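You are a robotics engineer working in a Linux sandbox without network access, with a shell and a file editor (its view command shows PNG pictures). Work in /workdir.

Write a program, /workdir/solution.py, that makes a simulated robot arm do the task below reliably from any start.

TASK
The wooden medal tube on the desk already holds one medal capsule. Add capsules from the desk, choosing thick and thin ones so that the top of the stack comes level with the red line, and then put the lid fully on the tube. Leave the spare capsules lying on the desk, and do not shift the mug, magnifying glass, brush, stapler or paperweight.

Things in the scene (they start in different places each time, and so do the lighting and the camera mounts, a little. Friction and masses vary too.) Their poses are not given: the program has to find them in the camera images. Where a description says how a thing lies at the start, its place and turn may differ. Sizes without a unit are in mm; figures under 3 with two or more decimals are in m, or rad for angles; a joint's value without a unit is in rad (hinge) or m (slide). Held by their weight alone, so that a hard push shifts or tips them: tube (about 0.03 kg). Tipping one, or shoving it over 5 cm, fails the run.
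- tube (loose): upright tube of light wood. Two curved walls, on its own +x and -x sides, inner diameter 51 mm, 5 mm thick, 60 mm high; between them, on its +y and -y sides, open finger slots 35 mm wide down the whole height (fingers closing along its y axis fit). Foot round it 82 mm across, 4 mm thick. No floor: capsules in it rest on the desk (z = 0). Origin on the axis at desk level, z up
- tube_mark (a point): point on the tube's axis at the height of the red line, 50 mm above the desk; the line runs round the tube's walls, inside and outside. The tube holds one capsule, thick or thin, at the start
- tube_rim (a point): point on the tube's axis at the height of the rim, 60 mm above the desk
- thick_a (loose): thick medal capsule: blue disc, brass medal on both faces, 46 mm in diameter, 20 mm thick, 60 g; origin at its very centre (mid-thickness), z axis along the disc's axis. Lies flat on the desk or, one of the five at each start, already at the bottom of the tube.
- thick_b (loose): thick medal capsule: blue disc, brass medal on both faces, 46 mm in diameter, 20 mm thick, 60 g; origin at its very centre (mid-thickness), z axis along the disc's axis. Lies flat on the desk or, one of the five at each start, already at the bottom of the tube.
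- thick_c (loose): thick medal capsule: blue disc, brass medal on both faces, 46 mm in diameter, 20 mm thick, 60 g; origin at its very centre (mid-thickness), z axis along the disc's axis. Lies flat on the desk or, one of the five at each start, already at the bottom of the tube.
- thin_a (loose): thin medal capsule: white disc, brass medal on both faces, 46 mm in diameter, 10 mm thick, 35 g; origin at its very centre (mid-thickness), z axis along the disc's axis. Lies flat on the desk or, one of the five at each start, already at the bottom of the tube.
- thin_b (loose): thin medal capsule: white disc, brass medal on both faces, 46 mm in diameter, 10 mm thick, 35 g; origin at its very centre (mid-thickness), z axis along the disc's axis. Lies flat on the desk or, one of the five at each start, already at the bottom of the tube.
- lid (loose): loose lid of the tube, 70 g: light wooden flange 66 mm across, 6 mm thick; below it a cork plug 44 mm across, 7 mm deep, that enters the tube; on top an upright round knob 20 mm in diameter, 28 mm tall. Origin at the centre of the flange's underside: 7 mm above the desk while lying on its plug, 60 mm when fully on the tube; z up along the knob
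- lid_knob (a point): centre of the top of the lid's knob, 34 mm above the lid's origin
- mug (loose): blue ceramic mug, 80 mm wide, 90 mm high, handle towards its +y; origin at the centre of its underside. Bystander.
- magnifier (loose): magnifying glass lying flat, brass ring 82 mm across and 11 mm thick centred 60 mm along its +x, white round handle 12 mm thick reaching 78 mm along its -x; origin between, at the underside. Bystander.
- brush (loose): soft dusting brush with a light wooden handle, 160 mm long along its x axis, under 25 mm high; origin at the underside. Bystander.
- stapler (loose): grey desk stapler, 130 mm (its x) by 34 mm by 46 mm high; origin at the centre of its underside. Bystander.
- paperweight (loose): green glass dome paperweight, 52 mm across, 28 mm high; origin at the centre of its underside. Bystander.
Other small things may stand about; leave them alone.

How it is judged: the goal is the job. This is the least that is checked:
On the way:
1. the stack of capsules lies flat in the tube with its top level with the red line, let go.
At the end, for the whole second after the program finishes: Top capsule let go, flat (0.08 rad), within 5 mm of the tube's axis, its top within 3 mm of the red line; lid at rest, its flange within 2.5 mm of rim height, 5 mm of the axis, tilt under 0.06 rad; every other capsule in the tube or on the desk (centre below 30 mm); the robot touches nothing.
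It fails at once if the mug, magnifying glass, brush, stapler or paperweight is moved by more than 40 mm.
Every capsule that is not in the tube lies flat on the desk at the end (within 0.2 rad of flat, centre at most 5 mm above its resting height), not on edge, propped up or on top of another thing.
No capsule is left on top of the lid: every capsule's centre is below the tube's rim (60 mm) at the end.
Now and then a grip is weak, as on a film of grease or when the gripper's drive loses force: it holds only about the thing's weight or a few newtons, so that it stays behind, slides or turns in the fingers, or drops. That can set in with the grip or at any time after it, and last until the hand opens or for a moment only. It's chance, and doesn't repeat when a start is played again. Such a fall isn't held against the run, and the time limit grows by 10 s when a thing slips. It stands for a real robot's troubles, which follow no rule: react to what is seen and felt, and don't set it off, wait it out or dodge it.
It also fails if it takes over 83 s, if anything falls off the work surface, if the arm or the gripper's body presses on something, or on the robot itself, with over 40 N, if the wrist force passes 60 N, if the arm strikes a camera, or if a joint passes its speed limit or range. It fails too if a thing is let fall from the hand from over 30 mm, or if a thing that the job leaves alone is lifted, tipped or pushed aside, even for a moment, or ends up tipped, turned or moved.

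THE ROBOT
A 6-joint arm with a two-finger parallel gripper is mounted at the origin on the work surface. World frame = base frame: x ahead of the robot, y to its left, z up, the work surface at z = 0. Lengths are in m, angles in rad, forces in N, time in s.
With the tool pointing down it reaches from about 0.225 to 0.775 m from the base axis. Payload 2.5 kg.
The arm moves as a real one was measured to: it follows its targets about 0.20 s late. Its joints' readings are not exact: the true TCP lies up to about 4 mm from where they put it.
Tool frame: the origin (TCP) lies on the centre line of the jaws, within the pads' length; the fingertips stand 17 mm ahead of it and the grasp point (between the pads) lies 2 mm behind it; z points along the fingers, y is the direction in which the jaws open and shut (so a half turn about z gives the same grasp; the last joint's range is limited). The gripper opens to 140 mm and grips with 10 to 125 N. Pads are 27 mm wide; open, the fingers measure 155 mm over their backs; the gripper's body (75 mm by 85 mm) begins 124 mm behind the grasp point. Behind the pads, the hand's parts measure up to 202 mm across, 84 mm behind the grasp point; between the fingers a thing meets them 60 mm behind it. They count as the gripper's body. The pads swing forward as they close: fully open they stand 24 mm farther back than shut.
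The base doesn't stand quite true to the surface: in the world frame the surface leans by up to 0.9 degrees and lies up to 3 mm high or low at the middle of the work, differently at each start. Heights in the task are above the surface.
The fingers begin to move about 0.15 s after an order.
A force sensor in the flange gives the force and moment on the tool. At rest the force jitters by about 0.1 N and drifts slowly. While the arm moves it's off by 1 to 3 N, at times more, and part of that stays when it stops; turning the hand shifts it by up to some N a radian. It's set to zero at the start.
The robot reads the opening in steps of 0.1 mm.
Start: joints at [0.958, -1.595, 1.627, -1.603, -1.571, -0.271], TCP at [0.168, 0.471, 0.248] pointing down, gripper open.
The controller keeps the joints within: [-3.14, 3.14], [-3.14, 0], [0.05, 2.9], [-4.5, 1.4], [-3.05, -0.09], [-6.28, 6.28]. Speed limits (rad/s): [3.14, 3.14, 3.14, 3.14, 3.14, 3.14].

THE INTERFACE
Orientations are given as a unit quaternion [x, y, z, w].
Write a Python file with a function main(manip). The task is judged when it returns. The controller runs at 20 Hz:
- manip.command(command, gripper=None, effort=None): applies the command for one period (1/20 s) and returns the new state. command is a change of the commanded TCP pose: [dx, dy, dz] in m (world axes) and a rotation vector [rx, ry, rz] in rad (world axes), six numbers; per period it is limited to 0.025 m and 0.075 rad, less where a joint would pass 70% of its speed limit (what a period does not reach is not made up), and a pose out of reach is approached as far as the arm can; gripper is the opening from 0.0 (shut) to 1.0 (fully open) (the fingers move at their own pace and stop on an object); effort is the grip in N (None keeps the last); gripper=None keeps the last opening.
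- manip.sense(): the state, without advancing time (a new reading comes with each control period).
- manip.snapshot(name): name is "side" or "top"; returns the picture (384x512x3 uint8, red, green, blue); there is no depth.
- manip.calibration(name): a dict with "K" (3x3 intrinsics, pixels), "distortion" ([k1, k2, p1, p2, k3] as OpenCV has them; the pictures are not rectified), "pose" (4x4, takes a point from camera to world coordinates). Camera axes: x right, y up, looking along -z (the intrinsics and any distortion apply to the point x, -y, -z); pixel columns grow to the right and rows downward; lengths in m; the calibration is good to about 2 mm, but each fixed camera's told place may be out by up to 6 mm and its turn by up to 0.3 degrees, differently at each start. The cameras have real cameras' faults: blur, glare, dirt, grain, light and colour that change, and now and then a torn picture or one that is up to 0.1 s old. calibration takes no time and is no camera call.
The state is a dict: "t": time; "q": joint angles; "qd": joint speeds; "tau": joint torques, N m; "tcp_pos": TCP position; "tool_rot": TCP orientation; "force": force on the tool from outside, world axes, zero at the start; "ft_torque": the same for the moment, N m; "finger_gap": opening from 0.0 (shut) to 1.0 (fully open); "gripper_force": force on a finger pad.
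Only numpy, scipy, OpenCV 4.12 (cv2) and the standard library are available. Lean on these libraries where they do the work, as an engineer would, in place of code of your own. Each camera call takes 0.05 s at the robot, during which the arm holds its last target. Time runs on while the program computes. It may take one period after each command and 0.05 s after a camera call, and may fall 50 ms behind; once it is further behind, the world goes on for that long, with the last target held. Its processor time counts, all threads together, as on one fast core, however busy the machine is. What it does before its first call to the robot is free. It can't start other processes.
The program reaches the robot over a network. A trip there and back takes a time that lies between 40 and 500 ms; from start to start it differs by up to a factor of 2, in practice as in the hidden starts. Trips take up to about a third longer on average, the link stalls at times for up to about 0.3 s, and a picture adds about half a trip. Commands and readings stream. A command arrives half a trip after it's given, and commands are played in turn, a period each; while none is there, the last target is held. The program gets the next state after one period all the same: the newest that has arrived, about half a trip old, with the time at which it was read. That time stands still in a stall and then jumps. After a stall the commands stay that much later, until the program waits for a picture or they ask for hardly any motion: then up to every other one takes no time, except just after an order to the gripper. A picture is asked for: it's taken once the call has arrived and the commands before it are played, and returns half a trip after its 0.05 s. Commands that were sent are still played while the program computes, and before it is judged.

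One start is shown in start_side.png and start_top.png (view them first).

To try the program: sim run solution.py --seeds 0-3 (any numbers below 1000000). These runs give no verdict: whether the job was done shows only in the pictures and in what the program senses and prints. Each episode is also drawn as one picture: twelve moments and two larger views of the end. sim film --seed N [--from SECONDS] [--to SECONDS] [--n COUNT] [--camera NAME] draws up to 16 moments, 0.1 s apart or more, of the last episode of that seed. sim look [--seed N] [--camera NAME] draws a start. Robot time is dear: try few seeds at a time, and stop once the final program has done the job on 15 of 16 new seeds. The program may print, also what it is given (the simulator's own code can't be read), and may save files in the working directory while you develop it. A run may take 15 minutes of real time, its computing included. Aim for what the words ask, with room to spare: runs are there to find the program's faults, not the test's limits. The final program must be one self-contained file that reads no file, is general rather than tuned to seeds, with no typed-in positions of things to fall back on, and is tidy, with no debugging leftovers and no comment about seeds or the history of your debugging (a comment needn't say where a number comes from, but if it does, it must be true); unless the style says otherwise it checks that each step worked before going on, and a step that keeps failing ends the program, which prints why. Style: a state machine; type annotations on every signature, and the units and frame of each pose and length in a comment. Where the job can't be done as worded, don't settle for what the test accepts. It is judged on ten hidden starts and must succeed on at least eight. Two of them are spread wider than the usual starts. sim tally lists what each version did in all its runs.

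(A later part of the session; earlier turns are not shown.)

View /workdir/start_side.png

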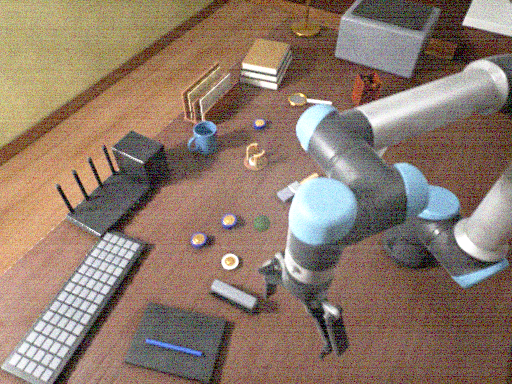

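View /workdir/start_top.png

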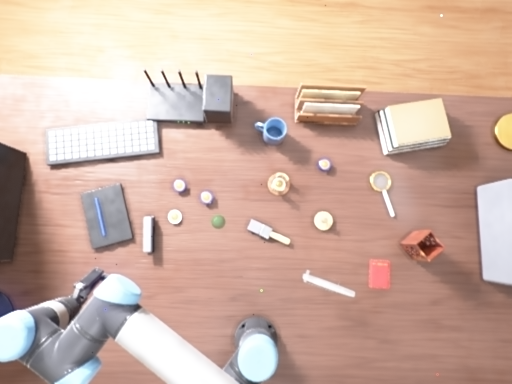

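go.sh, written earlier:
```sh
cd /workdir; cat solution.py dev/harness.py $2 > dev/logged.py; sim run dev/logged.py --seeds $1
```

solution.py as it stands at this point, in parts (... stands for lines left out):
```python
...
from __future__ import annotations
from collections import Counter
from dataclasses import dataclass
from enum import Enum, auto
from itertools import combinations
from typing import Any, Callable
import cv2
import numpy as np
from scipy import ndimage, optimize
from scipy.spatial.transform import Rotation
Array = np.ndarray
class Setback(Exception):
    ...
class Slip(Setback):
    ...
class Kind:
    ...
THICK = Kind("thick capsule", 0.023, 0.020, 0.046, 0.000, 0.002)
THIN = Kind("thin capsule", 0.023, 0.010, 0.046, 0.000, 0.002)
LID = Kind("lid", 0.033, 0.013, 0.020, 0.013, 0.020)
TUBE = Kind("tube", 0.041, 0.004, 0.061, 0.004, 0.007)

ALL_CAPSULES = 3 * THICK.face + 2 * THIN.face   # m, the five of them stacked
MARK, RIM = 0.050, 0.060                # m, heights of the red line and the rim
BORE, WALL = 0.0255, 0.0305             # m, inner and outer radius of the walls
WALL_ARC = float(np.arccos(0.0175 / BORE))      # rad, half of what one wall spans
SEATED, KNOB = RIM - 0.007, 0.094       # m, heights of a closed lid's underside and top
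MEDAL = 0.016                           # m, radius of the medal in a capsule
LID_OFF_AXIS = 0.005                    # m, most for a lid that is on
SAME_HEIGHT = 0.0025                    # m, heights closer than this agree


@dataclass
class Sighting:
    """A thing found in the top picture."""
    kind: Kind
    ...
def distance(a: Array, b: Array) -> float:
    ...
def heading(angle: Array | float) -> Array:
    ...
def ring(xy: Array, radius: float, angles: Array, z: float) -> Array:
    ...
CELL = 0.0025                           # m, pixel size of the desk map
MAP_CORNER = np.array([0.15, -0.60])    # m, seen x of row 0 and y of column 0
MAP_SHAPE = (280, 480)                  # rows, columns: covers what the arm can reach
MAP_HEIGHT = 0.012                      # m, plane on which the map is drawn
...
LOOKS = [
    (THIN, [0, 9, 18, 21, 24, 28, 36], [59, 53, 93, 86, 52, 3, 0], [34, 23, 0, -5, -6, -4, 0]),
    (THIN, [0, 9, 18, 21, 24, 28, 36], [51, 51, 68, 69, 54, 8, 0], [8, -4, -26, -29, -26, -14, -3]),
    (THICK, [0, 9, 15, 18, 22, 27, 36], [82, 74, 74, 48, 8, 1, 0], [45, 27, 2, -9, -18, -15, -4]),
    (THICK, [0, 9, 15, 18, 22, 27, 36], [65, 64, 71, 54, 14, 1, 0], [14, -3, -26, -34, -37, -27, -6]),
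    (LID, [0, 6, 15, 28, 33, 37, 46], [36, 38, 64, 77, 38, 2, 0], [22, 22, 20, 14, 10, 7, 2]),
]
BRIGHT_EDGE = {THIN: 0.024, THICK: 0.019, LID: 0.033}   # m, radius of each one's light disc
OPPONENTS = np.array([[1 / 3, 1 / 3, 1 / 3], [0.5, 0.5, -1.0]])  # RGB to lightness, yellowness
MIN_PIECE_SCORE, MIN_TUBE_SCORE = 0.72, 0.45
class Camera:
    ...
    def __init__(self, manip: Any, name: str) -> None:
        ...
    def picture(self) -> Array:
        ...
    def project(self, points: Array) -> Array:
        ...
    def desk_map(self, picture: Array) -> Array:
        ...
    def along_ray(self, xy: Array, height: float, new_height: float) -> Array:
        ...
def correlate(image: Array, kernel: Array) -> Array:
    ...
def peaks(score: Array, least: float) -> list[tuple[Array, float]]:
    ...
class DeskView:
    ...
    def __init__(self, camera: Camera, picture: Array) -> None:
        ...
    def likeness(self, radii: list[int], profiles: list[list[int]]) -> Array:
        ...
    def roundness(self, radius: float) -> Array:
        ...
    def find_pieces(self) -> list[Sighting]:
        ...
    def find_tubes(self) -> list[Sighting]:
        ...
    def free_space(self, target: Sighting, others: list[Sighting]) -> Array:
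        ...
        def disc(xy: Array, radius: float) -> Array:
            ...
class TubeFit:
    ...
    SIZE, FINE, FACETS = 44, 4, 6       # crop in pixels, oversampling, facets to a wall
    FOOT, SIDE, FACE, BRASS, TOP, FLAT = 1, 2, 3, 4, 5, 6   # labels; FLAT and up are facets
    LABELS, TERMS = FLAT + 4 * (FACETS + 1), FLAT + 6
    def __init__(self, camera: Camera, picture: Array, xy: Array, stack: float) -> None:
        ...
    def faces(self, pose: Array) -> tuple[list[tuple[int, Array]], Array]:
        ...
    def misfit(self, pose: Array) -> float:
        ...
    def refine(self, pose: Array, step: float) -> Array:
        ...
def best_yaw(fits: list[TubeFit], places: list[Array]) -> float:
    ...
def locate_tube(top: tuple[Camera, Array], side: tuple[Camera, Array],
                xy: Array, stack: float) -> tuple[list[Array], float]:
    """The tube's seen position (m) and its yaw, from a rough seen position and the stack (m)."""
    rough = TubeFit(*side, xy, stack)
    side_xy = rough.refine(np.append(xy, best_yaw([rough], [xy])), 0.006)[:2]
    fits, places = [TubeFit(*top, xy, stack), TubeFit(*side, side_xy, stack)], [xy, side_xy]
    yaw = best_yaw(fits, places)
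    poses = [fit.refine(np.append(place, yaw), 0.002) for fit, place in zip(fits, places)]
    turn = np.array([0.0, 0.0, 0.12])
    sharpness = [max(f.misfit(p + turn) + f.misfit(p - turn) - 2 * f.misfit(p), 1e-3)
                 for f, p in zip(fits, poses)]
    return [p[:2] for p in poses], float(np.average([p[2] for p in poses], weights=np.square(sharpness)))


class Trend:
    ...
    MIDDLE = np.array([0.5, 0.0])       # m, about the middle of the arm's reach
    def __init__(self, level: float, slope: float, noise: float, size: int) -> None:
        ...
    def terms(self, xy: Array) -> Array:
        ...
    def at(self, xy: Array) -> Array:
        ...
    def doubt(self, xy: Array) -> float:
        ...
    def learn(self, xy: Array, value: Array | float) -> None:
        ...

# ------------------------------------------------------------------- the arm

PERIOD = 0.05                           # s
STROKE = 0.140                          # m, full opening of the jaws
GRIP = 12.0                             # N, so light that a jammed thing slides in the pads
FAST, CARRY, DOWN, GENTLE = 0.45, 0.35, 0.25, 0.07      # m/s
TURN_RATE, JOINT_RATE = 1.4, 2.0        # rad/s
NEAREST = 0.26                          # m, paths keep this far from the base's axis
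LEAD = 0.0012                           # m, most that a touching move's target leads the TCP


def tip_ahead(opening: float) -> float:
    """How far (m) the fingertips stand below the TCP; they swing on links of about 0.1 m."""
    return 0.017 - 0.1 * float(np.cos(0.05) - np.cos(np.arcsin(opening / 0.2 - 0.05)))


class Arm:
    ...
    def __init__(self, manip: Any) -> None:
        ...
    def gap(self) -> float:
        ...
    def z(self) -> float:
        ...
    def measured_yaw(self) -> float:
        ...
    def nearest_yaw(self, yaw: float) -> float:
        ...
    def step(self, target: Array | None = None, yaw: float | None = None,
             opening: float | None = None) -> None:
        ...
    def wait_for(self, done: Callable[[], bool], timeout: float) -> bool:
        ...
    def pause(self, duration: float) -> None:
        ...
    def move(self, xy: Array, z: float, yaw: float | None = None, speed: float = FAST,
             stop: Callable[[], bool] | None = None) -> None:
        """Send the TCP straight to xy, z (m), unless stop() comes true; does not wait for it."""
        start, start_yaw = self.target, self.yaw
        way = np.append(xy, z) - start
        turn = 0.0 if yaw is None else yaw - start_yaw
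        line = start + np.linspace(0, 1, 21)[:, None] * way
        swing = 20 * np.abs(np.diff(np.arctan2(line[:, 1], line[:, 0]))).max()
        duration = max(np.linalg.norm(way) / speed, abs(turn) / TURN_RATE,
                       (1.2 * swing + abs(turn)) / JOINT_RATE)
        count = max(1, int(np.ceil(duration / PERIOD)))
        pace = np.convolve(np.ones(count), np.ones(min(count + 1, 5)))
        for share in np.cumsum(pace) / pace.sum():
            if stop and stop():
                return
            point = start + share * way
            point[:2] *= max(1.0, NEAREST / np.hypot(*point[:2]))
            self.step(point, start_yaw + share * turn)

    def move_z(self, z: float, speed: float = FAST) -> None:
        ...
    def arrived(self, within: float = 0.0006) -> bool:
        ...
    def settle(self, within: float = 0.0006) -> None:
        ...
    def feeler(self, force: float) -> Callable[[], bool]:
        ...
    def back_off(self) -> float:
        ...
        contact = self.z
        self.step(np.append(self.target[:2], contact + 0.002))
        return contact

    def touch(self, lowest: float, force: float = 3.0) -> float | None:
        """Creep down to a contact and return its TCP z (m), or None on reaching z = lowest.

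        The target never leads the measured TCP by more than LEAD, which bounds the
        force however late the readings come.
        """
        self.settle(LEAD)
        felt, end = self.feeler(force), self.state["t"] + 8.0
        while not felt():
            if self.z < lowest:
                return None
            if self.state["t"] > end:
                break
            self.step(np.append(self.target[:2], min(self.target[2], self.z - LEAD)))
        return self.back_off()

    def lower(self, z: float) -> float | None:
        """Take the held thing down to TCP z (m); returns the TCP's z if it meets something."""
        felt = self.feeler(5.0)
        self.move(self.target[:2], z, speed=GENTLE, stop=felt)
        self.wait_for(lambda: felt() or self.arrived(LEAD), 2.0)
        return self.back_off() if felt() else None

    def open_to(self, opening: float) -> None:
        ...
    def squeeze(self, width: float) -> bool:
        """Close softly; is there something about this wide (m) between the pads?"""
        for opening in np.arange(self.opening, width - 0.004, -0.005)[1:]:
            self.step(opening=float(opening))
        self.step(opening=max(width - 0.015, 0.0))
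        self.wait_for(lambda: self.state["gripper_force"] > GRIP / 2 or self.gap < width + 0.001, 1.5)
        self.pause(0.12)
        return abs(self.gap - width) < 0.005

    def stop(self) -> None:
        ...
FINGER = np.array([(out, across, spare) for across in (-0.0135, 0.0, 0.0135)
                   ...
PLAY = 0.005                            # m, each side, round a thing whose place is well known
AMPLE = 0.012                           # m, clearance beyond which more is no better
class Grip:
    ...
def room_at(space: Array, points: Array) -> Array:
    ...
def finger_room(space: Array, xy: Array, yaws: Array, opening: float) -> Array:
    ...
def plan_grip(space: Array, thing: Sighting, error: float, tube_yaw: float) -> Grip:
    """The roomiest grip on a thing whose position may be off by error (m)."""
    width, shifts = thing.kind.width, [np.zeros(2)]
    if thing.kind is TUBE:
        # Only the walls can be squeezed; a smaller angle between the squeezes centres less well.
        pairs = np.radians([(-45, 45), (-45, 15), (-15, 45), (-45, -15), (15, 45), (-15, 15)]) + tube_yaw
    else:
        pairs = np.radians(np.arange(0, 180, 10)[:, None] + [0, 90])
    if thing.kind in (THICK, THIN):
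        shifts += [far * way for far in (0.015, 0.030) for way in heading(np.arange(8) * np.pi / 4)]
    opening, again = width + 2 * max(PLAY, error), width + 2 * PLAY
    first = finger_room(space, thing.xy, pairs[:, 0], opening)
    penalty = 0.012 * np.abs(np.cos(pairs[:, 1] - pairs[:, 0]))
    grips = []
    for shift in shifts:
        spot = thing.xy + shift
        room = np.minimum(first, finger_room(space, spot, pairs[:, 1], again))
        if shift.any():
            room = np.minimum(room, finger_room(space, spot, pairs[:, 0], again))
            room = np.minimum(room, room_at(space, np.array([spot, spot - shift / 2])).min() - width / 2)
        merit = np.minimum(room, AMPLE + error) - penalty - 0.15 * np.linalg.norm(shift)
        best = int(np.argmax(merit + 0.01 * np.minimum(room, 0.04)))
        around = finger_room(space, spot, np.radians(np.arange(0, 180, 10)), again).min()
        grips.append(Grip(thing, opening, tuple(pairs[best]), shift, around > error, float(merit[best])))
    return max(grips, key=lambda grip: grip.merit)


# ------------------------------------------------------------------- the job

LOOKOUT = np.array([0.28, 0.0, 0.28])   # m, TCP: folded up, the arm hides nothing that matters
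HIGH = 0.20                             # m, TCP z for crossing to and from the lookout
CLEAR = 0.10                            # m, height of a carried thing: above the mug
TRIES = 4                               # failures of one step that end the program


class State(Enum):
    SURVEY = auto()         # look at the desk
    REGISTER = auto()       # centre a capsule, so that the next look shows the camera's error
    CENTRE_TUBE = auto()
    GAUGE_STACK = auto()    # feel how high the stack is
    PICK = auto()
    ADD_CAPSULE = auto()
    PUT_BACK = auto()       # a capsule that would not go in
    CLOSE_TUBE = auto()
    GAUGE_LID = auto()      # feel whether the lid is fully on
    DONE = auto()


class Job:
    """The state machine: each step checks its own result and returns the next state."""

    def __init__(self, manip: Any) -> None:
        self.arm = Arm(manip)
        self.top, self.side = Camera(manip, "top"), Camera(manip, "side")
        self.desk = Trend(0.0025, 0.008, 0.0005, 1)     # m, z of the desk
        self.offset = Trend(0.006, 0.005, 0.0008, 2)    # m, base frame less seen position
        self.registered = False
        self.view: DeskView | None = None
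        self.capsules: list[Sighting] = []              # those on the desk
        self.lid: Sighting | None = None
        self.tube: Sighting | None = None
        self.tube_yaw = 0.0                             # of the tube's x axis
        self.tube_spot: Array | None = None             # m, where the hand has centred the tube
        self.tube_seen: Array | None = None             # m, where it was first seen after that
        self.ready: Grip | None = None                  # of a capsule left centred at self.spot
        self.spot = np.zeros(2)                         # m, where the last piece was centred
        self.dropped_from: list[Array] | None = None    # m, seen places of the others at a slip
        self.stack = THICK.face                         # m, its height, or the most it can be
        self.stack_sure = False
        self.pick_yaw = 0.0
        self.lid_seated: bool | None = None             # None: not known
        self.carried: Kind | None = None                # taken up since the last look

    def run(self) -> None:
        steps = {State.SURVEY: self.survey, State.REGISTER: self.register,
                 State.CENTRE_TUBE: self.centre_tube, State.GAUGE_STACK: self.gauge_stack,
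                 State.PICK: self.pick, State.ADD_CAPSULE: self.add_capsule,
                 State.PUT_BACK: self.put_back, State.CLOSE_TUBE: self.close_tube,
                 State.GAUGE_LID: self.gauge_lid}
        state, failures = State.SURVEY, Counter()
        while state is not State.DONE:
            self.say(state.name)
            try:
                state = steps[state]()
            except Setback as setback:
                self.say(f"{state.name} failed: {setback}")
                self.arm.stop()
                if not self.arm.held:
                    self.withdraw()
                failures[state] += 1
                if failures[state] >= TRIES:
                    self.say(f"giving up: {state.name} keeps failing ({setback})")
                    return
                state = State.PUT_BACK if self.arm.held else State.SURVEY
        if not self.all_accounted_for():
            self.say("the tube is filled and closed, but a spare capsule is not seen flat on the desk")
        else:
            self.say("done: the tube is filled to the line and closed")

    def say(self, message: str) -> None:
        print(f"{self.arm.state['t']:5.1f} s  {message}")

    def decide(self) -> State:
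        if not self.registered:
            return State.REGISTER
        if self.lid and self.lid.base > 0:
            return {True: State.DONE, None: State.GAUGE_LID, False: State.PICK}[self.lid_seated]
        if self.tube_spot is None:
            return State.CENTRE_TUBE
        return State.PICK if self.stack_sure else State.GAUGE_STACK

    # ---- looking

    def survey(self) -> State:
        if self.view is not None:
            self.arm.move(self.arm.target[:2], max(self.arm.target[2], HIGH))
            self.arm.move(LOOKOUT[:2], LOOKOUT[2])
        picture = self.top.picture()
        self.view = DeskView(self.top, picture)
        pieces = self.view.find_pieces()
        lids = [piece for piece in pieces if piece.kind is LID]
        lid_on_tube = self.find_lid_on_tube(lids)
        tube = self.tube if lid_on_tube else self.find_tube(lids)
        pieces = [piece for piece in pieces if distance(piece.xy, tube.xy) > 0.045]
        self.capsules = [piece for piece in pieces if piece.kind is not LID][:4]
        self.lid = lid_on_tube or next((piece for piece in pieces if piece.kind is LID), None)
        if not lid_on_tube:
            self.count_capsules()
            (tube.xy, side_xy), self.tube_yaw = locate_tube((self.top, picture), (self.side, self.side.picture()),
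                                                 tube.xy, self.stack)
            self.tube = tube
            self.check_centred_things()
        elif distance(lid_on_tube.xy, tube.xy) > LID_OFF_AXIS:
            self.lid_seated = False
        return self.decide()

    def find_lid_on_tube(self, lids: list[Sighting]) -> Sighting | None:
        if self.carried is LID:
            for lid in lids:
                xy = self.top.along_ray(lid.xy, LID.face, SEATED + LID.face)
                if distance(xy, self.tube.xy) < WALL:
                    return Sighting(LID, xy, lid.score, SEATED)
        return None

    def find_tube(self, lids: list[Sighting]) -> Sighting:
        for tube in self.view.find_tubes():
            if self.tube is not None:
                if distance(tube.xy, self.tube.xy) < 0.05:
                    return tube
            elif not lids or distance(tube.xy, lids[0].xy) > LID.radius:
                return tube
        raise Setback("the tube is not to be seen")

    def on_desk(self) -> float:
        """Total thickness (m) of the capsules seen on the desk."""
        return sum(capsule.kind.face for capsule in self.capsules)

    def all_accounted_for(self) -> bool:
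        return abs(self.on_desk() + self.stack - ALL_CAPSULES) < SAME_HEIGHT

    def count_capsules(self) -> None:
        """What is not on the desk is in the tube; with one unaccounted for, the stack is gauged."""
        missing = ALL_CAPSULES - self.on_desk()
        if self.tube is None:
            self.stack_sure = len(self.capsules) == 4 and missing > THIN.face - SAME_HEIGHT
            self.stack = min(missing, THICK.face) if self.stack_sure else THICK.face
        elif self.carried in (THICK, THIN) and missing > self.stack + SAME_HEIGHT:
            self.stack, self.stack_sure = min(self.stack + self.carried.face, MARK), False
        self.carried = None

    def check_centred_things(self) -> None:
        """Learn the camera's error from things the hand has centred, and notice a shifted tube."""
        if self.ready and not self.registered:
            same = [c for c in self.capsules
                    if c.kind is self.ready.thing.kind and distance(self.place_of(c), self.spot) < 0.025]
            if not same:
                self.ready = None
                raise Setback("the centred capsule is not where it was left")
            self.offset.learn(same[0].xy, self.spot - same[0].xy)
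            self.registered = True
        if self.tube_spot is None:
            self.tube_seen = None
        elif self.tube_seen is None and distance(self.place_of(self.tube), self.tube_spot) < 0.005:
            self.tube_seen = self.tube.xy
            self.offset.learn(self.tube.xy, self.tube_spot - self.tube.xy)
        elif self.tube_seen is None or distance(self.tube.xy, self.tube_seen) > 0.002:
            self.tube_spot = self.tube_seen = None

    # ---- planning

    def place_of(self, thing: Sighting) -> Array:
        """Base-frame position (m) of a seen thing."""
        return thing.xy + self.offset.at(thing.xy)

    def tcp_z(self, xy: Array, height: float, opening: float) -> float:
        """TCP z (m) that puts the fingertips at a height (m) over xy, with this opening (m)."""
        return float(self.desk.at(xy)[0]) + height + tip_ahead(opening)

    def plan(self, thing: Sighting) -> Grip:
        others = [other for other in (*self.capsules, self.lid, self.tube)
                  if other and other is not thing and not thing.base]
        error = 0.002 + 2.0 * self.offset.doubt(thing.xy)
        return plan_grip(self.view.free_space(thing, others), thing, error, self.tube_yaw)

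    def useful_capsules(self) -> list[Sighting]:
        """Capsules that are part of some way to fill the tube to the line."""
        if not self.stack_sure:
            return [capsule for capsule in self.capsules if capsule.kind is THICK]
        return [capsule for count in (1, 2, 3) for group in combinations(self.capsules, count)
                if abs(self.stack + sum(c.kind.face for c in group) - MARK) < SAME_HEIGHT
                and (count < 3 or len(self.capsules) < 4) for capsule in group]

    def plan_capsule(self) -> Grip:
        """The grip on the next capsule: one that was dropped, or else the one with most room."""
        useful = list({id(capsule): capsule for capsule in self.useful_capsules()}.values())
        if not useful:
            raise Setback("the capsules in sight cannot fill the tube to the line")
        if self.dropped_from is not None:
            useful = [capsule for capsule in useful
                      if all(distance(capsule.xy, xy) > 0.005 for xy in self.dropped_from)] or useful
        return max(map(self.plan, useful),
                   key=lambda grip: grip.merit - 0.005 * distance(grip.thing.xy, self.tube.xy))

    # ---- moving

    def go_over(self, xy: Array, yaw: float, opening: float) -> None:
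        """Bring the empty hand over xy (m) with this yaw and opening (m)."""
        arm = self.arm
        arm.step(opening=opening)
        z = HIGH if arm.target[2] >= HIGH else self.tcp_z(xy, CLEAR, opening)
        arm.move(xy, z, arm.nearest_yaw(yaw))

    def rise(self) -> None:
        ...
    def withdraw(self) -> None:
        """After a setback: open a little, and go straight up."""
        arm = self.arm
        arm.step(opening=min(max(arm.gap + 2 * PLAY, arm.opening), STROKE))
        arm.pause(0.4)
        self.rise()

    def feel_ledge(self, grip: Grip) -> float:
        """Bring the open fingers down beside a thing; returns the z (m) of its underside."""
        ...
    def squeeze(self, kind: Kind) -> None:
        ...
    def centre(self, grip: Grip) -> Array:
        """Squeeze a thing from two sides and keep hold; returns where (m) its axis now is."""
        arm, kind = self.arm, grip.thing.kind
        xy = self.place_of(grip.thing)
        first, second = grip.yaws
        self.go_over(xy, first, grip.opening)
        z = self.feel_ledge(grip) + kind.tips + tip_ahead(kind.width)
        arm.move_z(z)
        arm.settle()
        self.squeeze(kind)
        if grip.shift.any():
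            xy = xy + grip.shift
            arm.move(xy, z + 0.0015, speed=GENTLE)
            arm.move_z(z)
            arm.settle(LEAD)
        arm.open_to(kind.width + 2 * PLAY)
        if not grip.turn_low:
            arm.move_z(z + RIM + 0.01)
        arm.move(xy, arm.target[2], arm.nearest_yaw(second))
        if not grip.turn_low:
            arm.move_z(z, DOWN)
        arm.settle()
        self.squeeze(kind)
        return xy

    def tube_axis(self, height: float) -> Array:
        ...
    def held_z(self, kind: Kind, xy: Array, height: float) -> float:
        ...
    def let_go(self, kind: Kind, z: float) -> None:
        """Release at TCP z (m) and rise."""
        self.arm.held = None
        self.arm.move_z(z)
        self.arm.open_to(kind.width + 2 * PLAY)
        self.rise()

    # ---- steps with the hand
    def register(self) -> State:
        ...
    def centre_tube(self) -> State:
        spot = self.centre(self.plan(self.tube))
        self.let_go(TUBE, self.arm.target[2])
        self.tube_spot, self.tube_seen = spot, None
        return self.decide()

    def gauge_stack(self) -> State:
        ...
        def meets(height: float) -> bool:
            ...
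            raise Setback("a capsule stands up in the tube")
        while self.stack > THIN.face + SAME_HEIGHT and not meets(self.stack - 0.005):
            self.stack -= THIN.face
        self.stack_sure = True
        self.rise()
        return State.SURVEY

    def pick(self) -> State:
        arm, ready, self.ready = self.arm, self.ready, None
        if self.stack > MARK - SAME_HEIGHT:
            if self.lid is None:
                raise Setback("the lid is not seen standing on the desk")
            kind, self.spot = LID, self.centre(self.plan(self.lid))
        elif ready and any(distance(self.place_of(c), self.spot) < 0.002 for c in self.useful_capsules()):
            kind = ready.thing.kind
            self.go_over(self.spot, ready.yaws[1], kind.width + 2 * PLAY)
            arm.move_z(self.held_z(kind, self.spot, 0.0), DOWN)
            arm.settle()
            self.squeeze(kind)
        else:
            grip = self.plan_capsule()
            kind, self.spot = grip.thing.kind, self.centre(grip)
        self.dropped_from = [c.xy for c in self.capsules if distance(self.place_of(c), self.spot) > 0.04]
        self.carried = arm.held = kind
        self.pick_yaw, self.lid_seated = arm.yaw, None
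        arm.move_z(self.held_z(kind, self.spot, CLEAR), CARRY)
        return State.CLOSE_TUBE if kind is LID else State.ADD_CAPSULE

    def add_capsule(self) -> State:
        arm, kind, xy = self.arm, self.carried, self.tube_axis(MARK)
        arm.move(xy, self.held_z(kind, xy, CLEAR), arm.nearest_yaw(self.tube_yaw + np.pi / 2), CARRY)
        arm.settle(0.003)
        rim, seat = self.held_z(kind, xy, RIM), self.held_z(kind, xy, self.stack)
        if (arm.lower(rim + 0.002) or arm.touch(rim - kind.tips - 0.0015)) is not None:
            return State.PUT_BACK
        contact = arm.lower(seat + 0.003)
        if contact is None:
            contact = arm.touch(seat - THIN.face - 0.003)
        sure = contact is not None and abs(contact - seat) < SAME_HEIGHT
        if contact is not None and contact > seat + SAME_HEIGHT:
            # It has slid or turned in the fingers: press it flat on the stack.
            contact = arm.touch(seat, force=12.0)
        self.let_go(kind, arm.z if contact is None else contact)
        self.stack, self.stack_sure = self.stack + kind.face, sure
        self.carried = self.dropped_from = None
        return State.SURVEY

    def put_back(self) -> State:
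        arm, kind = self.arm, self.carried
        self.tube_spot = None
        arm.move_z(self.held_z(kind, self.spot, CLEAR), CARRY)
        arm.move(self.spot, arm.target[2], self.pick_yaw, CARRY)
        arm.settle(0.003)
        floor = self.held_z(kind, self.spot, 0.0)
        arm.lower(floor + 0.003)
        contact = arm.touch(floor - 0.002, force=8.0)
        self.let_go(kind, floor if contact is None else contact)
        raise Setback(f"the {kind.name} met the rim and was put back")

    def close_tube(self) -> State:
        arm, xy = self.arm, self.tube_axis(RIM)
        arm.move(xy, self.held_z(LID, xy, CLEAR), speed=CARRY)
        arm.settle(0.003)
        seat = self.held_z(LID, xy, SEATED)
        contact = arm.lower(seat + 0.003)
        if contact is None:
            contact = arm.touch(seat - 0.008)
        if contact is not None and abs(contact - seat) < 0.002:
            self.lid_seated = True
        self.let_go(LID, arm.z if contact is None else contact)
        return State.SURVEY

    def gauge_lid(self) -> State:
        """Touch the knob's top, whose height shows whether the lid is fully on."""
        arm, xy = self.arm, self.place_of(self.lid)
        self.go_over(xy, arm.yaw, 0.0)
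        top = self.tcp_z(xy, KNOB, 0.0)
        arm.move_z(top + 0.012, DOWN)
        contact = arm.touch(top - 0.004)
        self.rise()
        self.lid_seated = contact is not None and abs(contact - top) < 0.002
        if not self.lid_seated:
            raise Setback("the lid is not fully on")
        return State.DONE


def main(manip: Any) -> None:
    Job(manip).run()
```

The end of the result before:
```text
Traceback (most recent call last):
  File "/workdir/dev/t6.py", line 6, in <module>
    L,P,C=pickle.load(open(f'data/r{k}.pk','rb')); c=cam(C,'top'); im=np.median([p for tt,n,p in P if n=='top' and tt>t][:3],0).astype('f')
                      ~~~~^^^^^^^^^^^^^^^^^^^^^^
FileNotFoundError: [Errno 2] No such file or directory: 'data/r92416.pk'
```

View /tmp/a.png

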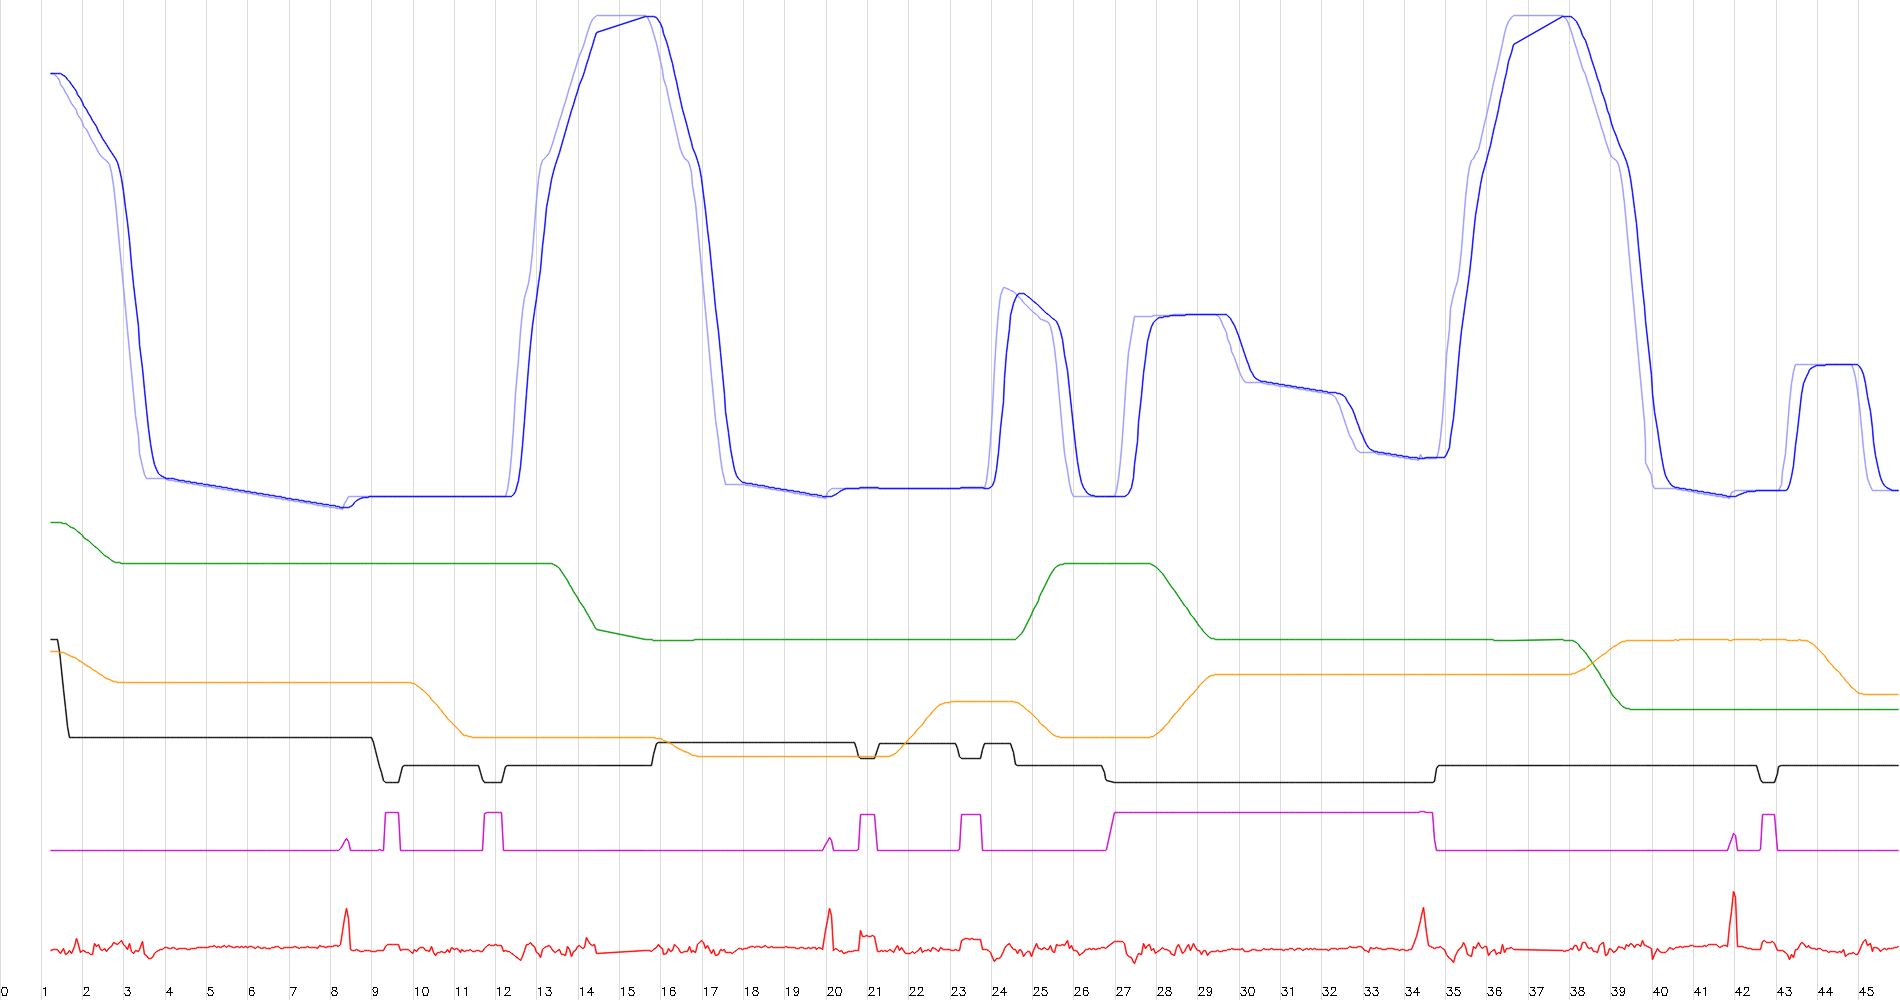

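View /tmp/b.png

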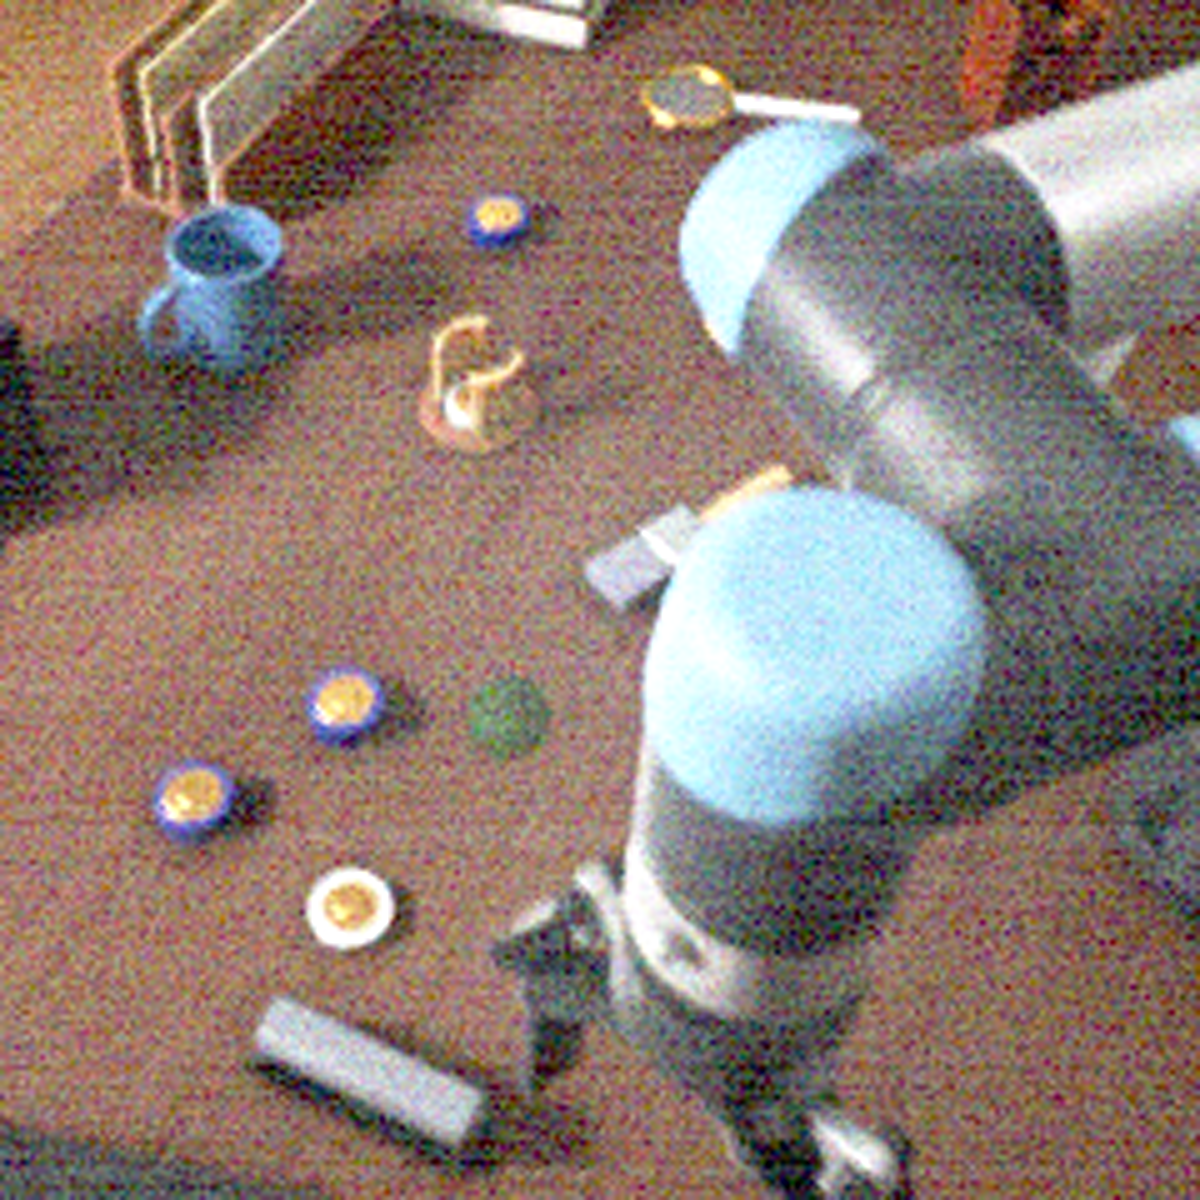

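```bash
cd /workdir; python3 - <<'E'
s=open('solution.py').read()
def R(a,b):
    global s
    assert s.count(a)==1,a
    s=s.replace(a,b)
R('LID_OFF_AXIS = 0.005                    # m, most for a lid that is on\n','')
R('''xy: Array, stack: float) -> tuple[list[Array], float]:''','''xy: Array, stack: float) -> tuple[Array, float]:''')
R("    return [p[:2] for p in poses], float(","    return poses[0][:2], float(")
R('''LEAD = 0.0012                           # m, most that a touching move's target leads the TCP
''','''NEAR = 0.0015                           # m, close enough to a target to go on
''')
R('''        The target never leads the measured TCP by more than LEAD, which bounds the
        force however late the readings come.
        """
        self.settle(LEAD)
''','''        The target never leads the measured TCP by more than a millimetre or two, which
        bounds the force however late the readings come. The arm is stiffer near its base.
        """
        lead = 0.0028 * float(np.hypot(*self.target[:2]))
        self.settle(NEAR)
''')
R("self.z - LEAD)))","self.z - lead)))")
R("felt() or self.arrived(LEAD)","felt() or self.arrived(NEAR)")
R("TURN_RATE, JOINT_RATE = 1.4, 2.0 ","TURN_RATE, JOINT_RATE = 1.45, 2.0")
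R("np.ones(min(count + 1, 5)))","np.ones(min(count, 4)))")
R("        self.pause(0.12)\n","        self.pause(0.07)\n")
R("self.offset = Trend(0.006,","self.offset = Trend(0.007,")
a=s.index('        self.tube_seen: Array'); b=s.index('        self.ready: Grip')
s=s[:a]+s[b:]
R('''        self.dropped_from: list[Array] | None = None    # m, seen places of the others at a slip
''','''        self.untouched: list[Array] = []                # m, seen places of the other capsules
''')
a=s.index('    def decide(self)'); b=s.index('    def find_tube(self, lids')
s=s[:a]+'''    def decide(self) -> State:
        if not self.registered:
            return State.REGISTER
        if self.lid and self.lid.base > 0:
            return {True: State.DONE, None: State.GAUGE_LID, False: State.PICK}[self.lid_seated]
        if self.tube_spot is None:
            return State.CENTRE_TUBE
        return State.PICK if self.stack_sure else State.GAUGE_STACK

    # ---- looking

    def survey(self) -> State:
        if self.view is not None:
            self.arm.move_z(max(self.arm.target[2], HIGH))
            self.arm.move(LOOKOUT[:2], LOOKOUT[2])
        picture = self.top.picture()
        self.view = DeskView(self.top, picture)
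        pieces = self.view.find_pieces()
        tube = self.tube or self.find_tube([piece for piece in pieces if piece.kind is LID])
        pieces = [piece for piece in pieces if distance(piece.xy, tube.xy) > 0.045]
        self.capsules = [piece for piece in pieces if piece.kind is not LID][:4]
        self.lid = next((piece for piece in pieces if piece.kind is LID), None)
        if self.tube is None:
            self.tube = tube
            self.stack_sure = len(self.capsules) == 4 and 0.005 < self.unseen() < 0.025
            self.stack = self.unseen() if self.stack_sure else THICK.face
        elif self.carried is LID and self.lid is None:
            self.lid = Sighting(LID, tube.xy, 0.0, SEATED)
        else:
            self.tube = self.find_tube([])
            self.tube.xy, self.tube_yaw = locate_tube((self.top, picture), (self.side, self.side.picture()),
                                                      self.tube.xy, self.stack)
            self.learn_camera_error()
            self.take_stock()
        return self.decide()

'''+s[b:]
a=s.index('    def on_desk(self)'); b=s.index('    # ---- planning')
s=s[:a]+'''    def unseen(self) -> float:
        """Total thickness (m) of the capsules that are not seen on the desk."""
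        return ALL_CAPSULES - sum(capsule.kind.face for capsule in self.capsules)

    def learn_camera_error(self) -> None:
        """Compare where the centred capsule is seen with where the hand left it."""
        if self.ready and not self.registered:
            kind = self.ready.thing.kind
            same = [c for c in self.capsules if c.kind is kind and distance(c.xy, self.spot) < 0.03]
            if not same:
                raise Setback("the centred capsule is not where it was left")
            self.offset.learn(same[0].xy, self.spot - same[0].xy)
            self.registered = True

    def strays(self) -> list[Sighting]:
        """Capsules that are not where any of the others lay at the last pick."""
        return [c for c in self.capsules if all(distance(c.xy, xy) > 0.005 for xy in self.untouched)]

    def take_stock(self) -> None:
        """Doubt whatever a fallen piece may have changed: the stack, and the tube's place."""
        if self.carried:
            fallen = [self.lid] if self.carried is LID else self.strays()
            if not fallen or any(distance(piece.xy, self.tube.xy) < TUBE.radius + piece.kind.radius + 0.01
                                 for piece in fallen):
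                self.tube_spot = None
            if self.carried is not LID and self.unseen() > self.stack + SAME_HEIGHT:
                self.stack, self.stack_sure = min(self.stack + self.carried.face, MARK), False
            self.carried = None
        if self.tube_spot is not None and distance(self.place_of(self.tube), self.tube_spot) > 0.004:
            self.tube_spot = None

'''+s[b:]
R('''        if not self.all_accounted_for():''','''        if abs(self.unseen() - self.stack) > SAME_HEIGHT:''')
R("self.offset.doubt(thing.xy)\n","self.offset.doubt(thing.xy) + (0.01 if thing.base else 0.0)\n")
a=s.index('        return [capsule for count in (1, 2, 3)'); b=s.index('    # ---- moving')
s=s[:a]+'''        for count in (1, 2, 3):
            kinds = {capsule.kind for group in combinations(self.capsules, count) for capsule in group
                     if abs(self.stack + sum(c.kind.face for c in group) - MARK) < SAME_HEIGHT}
            if kinds:
                return [capsule for capsule in self.capsules if capsule.kind in kinds]
        return []

    def plan_capsule(self) -> Grip:
        """The grip on the next capsule: one that has been dropped, or else a roomy and near one."""
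        useful = self.useful_capsules()
        if not useful:
            raise Setback("the capsules in sight cannot fill the tube to the line")
        kinds = {capsule.kind for capsule in useful}
        choice = [capsule for capsule in self.strays() if capsule.kind in kinds] or useful
        return max(map(self.plan, choice),
                   key=lambda grip: grip.merit - 0.01 * distance(grip.thing.xy, self.tube.xy))

'''+s[b:]
R('"""Capsules that are part of some way to fill the tube to the line."""','"""Capsules that are part of the shortest way to fill the tube to the line."""')
R("else self.tcp_z(xy, CLEAR, opening)","else self.tcp_z(xy, CLEAR + 0.015, 0.0)")
R('''        arm.move_z(z)
        arm.settle()
        self.squeeze(kind)
        if grip.shift''','''        arm.step(np.append(xy, z))
        arm.settle(NEAR)
        self.squeeze(kind)
        if grip.shift''')
R("            arm.settle(LEAD)\n","            arm.settle(NEAR)\n")
R('''            arm.move_z(z + RIM + 0.01)
''','''            arm.move_z(z + RIM + 0.005)
''')
R('''            arm.move_z(z, DOWN)
        arm.settle()
''','''            arm.move_z(z, DOWN)
        arm.settle(NEAR)
''')
R('''        self.arm.move_z(z)
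        self.arm.open_to''','''        self.arm.step(np.append(self.arm.target[:2], z))
        self.arm.open_to''')
R('''        spot = self.centre(self.plan(self.tube))
        self.let_go(TUBE, self.arm.target[2])
        self.tube_spot, self.tube_seen = spot, None
''','''        self.tube_spot = self.centre(self.plan(self.tube))
        self.let_go(TUBE, self.arm.target[2])
''')
R('''        self.rise()
        return State.SURVEY

    def pick''','''        self.rise()
        return self.decide()

    def pick''')
R('''            arm.settle()
            self.squeeze(kind)
        else:''','''            arm.settle(NEAR)
            self.squeeze(kind)
        else:''')
a=s.index('    def pick(self)'); b=s.index('    def put_back')
s=s[:a]+'''    def pick(self) -> State:
        arm, ready, self.ready = self.arm, self.ready, None
        centred = [c for c in self.useful_capsules() if distance(self.place_of(c), self.spot) < 0.002]
        if self.stack > MARK - SAME_HEIGHT:
            if self.lid is None:
                raise Setback("the lid is not seen standing on the desk")
            piece, self.spot = self.lid, self.centre(self.plan(self.lid))
        elif ready and centred:
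            piece = centred[0]
            self.go_over(self.spot, ready.yaws[1], piece.kind.width + 2 * PLAY)
            arm.move_z(self.held_z(piece.kind, self.spot, 0.0), DOWN)
            arm.settle(NEAR)
            self.squeeze(piece.kind)
        else:
            grip = self.plan_capsule()
            piece, self.spot = grip.thing, self.centre(grip)
        self.capsules = [capsule for capsule in self.capsules if capsule is not piece]
        self.untouched = [capsule.xy for capsule in self.capsules]
        self.carried = arm.held = piece.kind
        self.pick_yaw, self.lid_seated = arm.yaw, None
        arm.move_z(self.held_z(piece.kind, self.spot, CLEAR), CARRY)
        return State.CLOSE_TUBE if piece.kind is LID else State.ADD_CAPSULE

    def add_capsule(self) -> State:
        arm, kind, xy = self.arm, self.carried, self.tube_axis(MARK)
        arm.move(xy, self.held_z(kind, xy, CLEAR), arm.nearest_yaw(self.tube_yaw + np.pi / 2), CARRY)
        arm.settle(0.005)
        rim, seat = self.held_z(kind, xy, RIM), self.held_z(kind, xy, self.stack)
        if (arm.lower(rim) or arm.touch(rim - kind.tips - 0.001)) is not None:
            return State.PUT_BACK
        contact = arm.lower(seat + 0.001) or arm.touch(seat - THIN.face - 0.003)
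        sure = contact is not None and abs(contact - seat) < SAME_HEIGHT
        if contact is not None and contact > seat + SAME_HEIGHT:
            # It has slid or turned in the fingers: press it flat on the stack.
            contact = arm.touch(seat, force=12.0)
        self.let_go(kind, contact or arm.z)
        self.stack, self.stack_sure, self.carried = self.stack + kind.face, sure, None
        return self.decide()

'''+s[b:]
a=s.index('    def close_tube'); b=s.index('def main(')
s=s[:a]+'''    def close_tube(self) -> State:
        arm, xy = self.arm, self.tube_axis(RIM)
        arm.move(xy, self.held_z(LID, xy, CLEAR), speed=CARRY)
        arm.settle(0.005)
        seat = self.held_z(LID, xy, SEATED)
        contact = arm.lower(seat + 0.002) or arm.touch(seat - 0.008)
        if contact is not None and abs(contact - seat) < 0.002:
            self.lid_seated = True
        self.let_go(LID, contact or arm.z)
        out_of_time = arm.state["t"] > LAST_LOOK
        return State.DONE if self.lid_seated and out_of_time else State.SURVEY

    def gauge_lid(self) -> State:
        """Touch the knob's top, whose height shows whether the lid is fully on."""
        arm, xy = self.arm, self.place_of(self.lid)
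        self.go_over(xy, arm.yaw, 0.0)
        top = self.tcp_z(xy, KNOB, 0.0)
        arm.move_z(top + 0.011, DOWN)
        contact = arm.touch(top - 0.004)
        self.rise()
        if contact is None:
            raise Setback("the lid is neither on the tube nor standing on the desk")
        self.lid_seated = abs(contact - top) < 0.002
        if not self.lid_seated:
            raise Setback("the lid is not fully on")
        return State.DONE


'''+s[b:]
R('''TRIES = 4 ''','''LAST_LOOK = 76.0                        # s, after this there is no time for a closing look
TRIES = 4 ''')
open('solution.py','w').write(s)
h=open('dev/harness.py').read()
a=h.index('_lt=');b=h.index('def main')
open('dev/harness.py','w').write(h[:a]+h[b:])
E
sh dev/go.sh 2-5
```

```text
seed 2: ran (57.67 s, 0.75 s of it while the program computed)
  peaks (forces smoothed over 0.04 s; joint_speed as a share of its limit): {'wrist_N': 15.7, 'joint_speed': 0.59}
  printed:
      0.0 s  SURVEY
          tube [495.0, -25.2] yaw 0.0 off [0.0, 0.0] spot None stack 20.0 True [('thin ', 0.95), ('thin ', 0.95), ('thick', 0.92), ('thick', 0.91)] (0.83, [-4.7, 332.0])
      0.0 s  REGISTER
          learn [413.0, -242.1] -5.4
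          centred thick capsule [413.0, -242.1] open 78.5 merit 28.2 shift [0.0, 0.0] True gap 45.1 F 11.7
          release height -0.1
     12.0 s  SURVEY
          learn [421.2, -238.0] [-8.3, -4.1]
          tube [494.0, -24.3] yaw -29.9 off [-7.9, -3.9] spot None stack 20.0 True [('thin ', 0.94), ('thin ', 0.93), ('thick', 0.91), ('thick', 0.89)] (0.82, [-3.7, 331.2])
     13.1 s  CENTRE_TUBE
          learn [486.0, -28.3] -3.1
          centred tube [486.0, -28.3] open 71.0 merit 16.7 shift [0.0, 0.0] True gap 60.9 F 12.0
          release height 0.0
     22.0 s  PICK
     25.1 s  ADD_CAPSULE
          release height 20.4
     30.6 s  PICK
          learn [633.7, 265.1] -0.4
          centred thin capsule [633.7, 265.1] open 61.3 merit 19.6 shift [0.0, 0.0] True gap 44.7 F 12.5
     37.6 s  ADD_CAPSULE
          release height 40.1
     43.5 s  PICK
          learn [482.6, 303.1] -0.2
          centred lid [482.6, 303.1] open 35.2 merit 19.6 shift [0.0, 0.0] True gap 18.6 F 11.6
     50.7 s  CLOSE_TUBE
          release height 52.8
     54.6 s  SURVEY
          tube [494.0, -24.3] yaw -29.9 off [-7.9, -3.9] spot [486.0, -28.3] stack 50.0 True [('thin ', 0.95), ('thick', 0.9)] (0.0, [0.0, 0.0])
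     55.6 s  done: the tube is filled to the line and closed
    file 92288
seed 3: ran (55.16 s, 0.82 s of it while the program computed)
  peaks (forces smoothed over 0.04 s; joint_speed as a share of its limit): {'wrist_N': 12.26, 'joint_speed': 0.49}
  printed:
      0.0 s  SURVEY
          tube [567.6, -113.1] yaw 0.0 off [0.0, 0.0] spot None stack 20.0 True [('thin ', 0.95), ('thin ', 0.92), ('thick', 0.91), ('thick', 0.9)] (0.8, [-45.5, 507.4])
      0.0 s  REGISTER
          learn [605.6, -283.2] -4.3
          centred thick capsule [605.6, -283.2] open 78.6 merit 28.3 shift [0.0, 0.0] True gap 45.1 F 12.2
          release height -0.1
     11.0 s  SURVEY
          learn [607.9, -283.3] [-2.2, 0.2]
          tube [563.2, -112.6] yaw 6.1 off [-2.2, 0.2] spot None stack 20.0 True [('thin ', 0.95), ('thin ', 0.92), ('thick', 0.91), ('thick', 0.88)] (0.8, [-41.2, 506.9])
     12.5 s  CENTRE_TUBE
          learn [561.0, -112.5] -4.1
          centred tube [561.0, -112.5] open 71.0 merit 16.3 shift [0.0, 0.0] True gap 60.9 F 12.0
          release height -0.2
     21.0 s  PICK
     23.7 s  ADD_CAPSULE
          release height 20.0
     28.7 s  PICK
          learn [472.2, 293.1] -3.6
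          centred thin capsule [472.2, 293.1] open 61.9 merit 20.0 shift [0.0, 0.0] True gap 44.7 F 12.5
     35.9 s  ADD_CAPSULE
          release height 40.2
     41.3 s  PICK
          learn [520.0, 394.4] -3.1
          centred lid [520.0, 394.4] open 37.7 merit 20.8 shift [0.0, 0.0] True gap 18.8 F 11.6
     47.9 s  CLOSE_TUBE
          release height 52.7
     52.2 s  SURVEY
          tube [563.2, -112.6] yaw 6.1 off [-2.2, 0.2] spot [561.0, -112.5] stack 50.0 True [('thin ', 0.92), ('thick', 0.91)] (0.0, [0.0, 0.0])
     53.4 s  done: the tube is filled to the line and closed
    file 92992
seed 4: ran (57.08 s, 0.75 s of it while the program computed)
  peaks (forces smoothed over 0.04 s; joint_speed as a share of its limit): {'wrist_N': 12.7, 'joint_speed': 0.58}
  printed:
      0.0 s  SURVEY
          tube [668.7, -25.0] yaw 0.0 off [0.0, 0.0] spot None stack 10.0 True [('thin ', 0.96), ('thick', 0.91), ('thick', 0.91), ('thick', 0.9)] (0.89, [-1.9, -114.4])
      0.0 s  REGISTER
          learn [528.6, -236.9] 1.9
          centred thick capsule [528.6, -236.9] open 78.4 merit 28.2 shift [0.0, 0.0] True gap 45.1 F 12.1
          release height 0.0
      9.8 s  SURVEY
          learn [524.6, -233.4] [4.0, -3.4]
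          tube [665.2, -24.6] yaw -29.7 off [3.9, -3.3] spot None stack 10.0 True [('thin ', 0.96), ('thick', 0.92), ('thick', 0.91), ('thick', 0.9)] (0.89, [1.6, -114.9])
     11.0 s  CENTRE_TUBE
          learn [669.0, -27.9] -0.7
          centred tube [669.0, -27.9] open 71.0 merit 16.9 shift [0.0, 0.0] True gap 61.1 F 11.8
          release height -0.1
     19.8 s  PICK
     22.8 s  ADD_CAPSULE
          release height 10.5
     28.0 s  PICK
          learn [582.4, 250.7] -0.5
          centred thick capsule [582.4, 250.7] open 60.1 merit 19.1 shift [0.0, 0.0] True gap 45.1 F 12.1
     34.2 s  ADD_CAPSULE
          release height 29.8
     39.5 s  PICK
          learn [670.7, -142.8] -0.5
          centred lid [670.7, -142.8] open 30.0 merit 16.3 shift [0.0, 0.0] True gap 18.6 F 11.6
     45.2 s  CLOSE_TUBE
          release height 45.8
     49.7 s  SURVEY
          tube [665.2, -24.6] yaw -29.7 off [3.9, -3.3] spot [669.0, -27.9] stack 50.0 True [('thin ', 0.96), ('thick', 0.92)] (0.0, [0.0, 0.0])
     51.1 s  GAUGE_LID
     55.7 s  done: the tube is filled to the line and closed
    file 09408
seed 5: ran (59.37 s, 0.63 s of it while the program computed)
  peaks (forces smoothed over 0.04 s; joint_speed as a share of its limit): {'wrist_N': 21.47, 'joint_speed': 0.53}
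  printed:
      0.0 s  SURVEY
          tube [593.9, -56.5] yaw 0.0 off [0.0, 0.0] spot None stack 20.0 True [('thin ', 0.96), ('thin ', 0.94), ('thick', 0.93), ('thick', 0.93)] (0.93, [13.6, -196.0])
      0.0 s  REGISTER
          learn [382.3, -171.9] -4.7
          centred thin capsule [382.3, -171.9] open 78.3 merit 28.2 shift [0.0, 0.0] False gap 44.7 F 12.5
          release height -0.1
     13.3 s  SURVEY
          learn [382.4, -168.1] [-0.1, -3.8]
          tube [590.7, -54.7] yaw -15.9 off [-0.1, -3.7] spot None stack 20.0 True [('thin ', 0.96), ('thick', 0.94), ('thin ', 0.94), ('thick', 0.93)] (0.93, [16.8, -197.8])
     14.3 s  CENTRE_TUBE
          learn [590.6, -58.4] -4.1
          centred tube [590.6, -58.4] open 71.0 merit 16.8 shift [0.0, 0.0] True gap 60.9 F 12.2
          release height -0.1
     23.6 s  PICK
     26.3 s  ADD_CAPSULE
          release height 20.3
     31.6 s  PICK
          learn [697.2, 123.6] -2.3
          centred thick capsule [697.2, 123.6] open 59.1 merit 18.5 shift [0.0, 0.0] False gap 45.1 F 12.3
     39.5 s  ADD_CAPSULE
          release height 29.6
     44.9 s  PICK
          learn [607.4, -256.2] -7.1
          centred lid [607.4, -256.2] open 30.0 merit 16.9 shift [0.0, 0.0] True gap 18.6 F 11.6
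     52.2 s  CLOSE_TUBE
          release height 52.9
     56.0 s  SURVEY
          tube [590.7, -54.7] yaw -15.9 off [-0.1, -3.7] spot [590.6, -58.4] stack 50.0 True [('thin ', 0.94), ('thick', 0.93)] (0.0, [0.0, 0.0])
     57.3 s  done: the tube is filled to the line and closed
    file 96512
seed 2 drawn, picture: /workdir/pics/film_15_2.png
seed 3 drawn, picture: /workdir/pics/film_15_3.png
seed 4 drawn, picture: /workdir/pics/film_15_4.png
seed 5 drawn, picture: /workdir/pics/film_15_5.png
4 run
```

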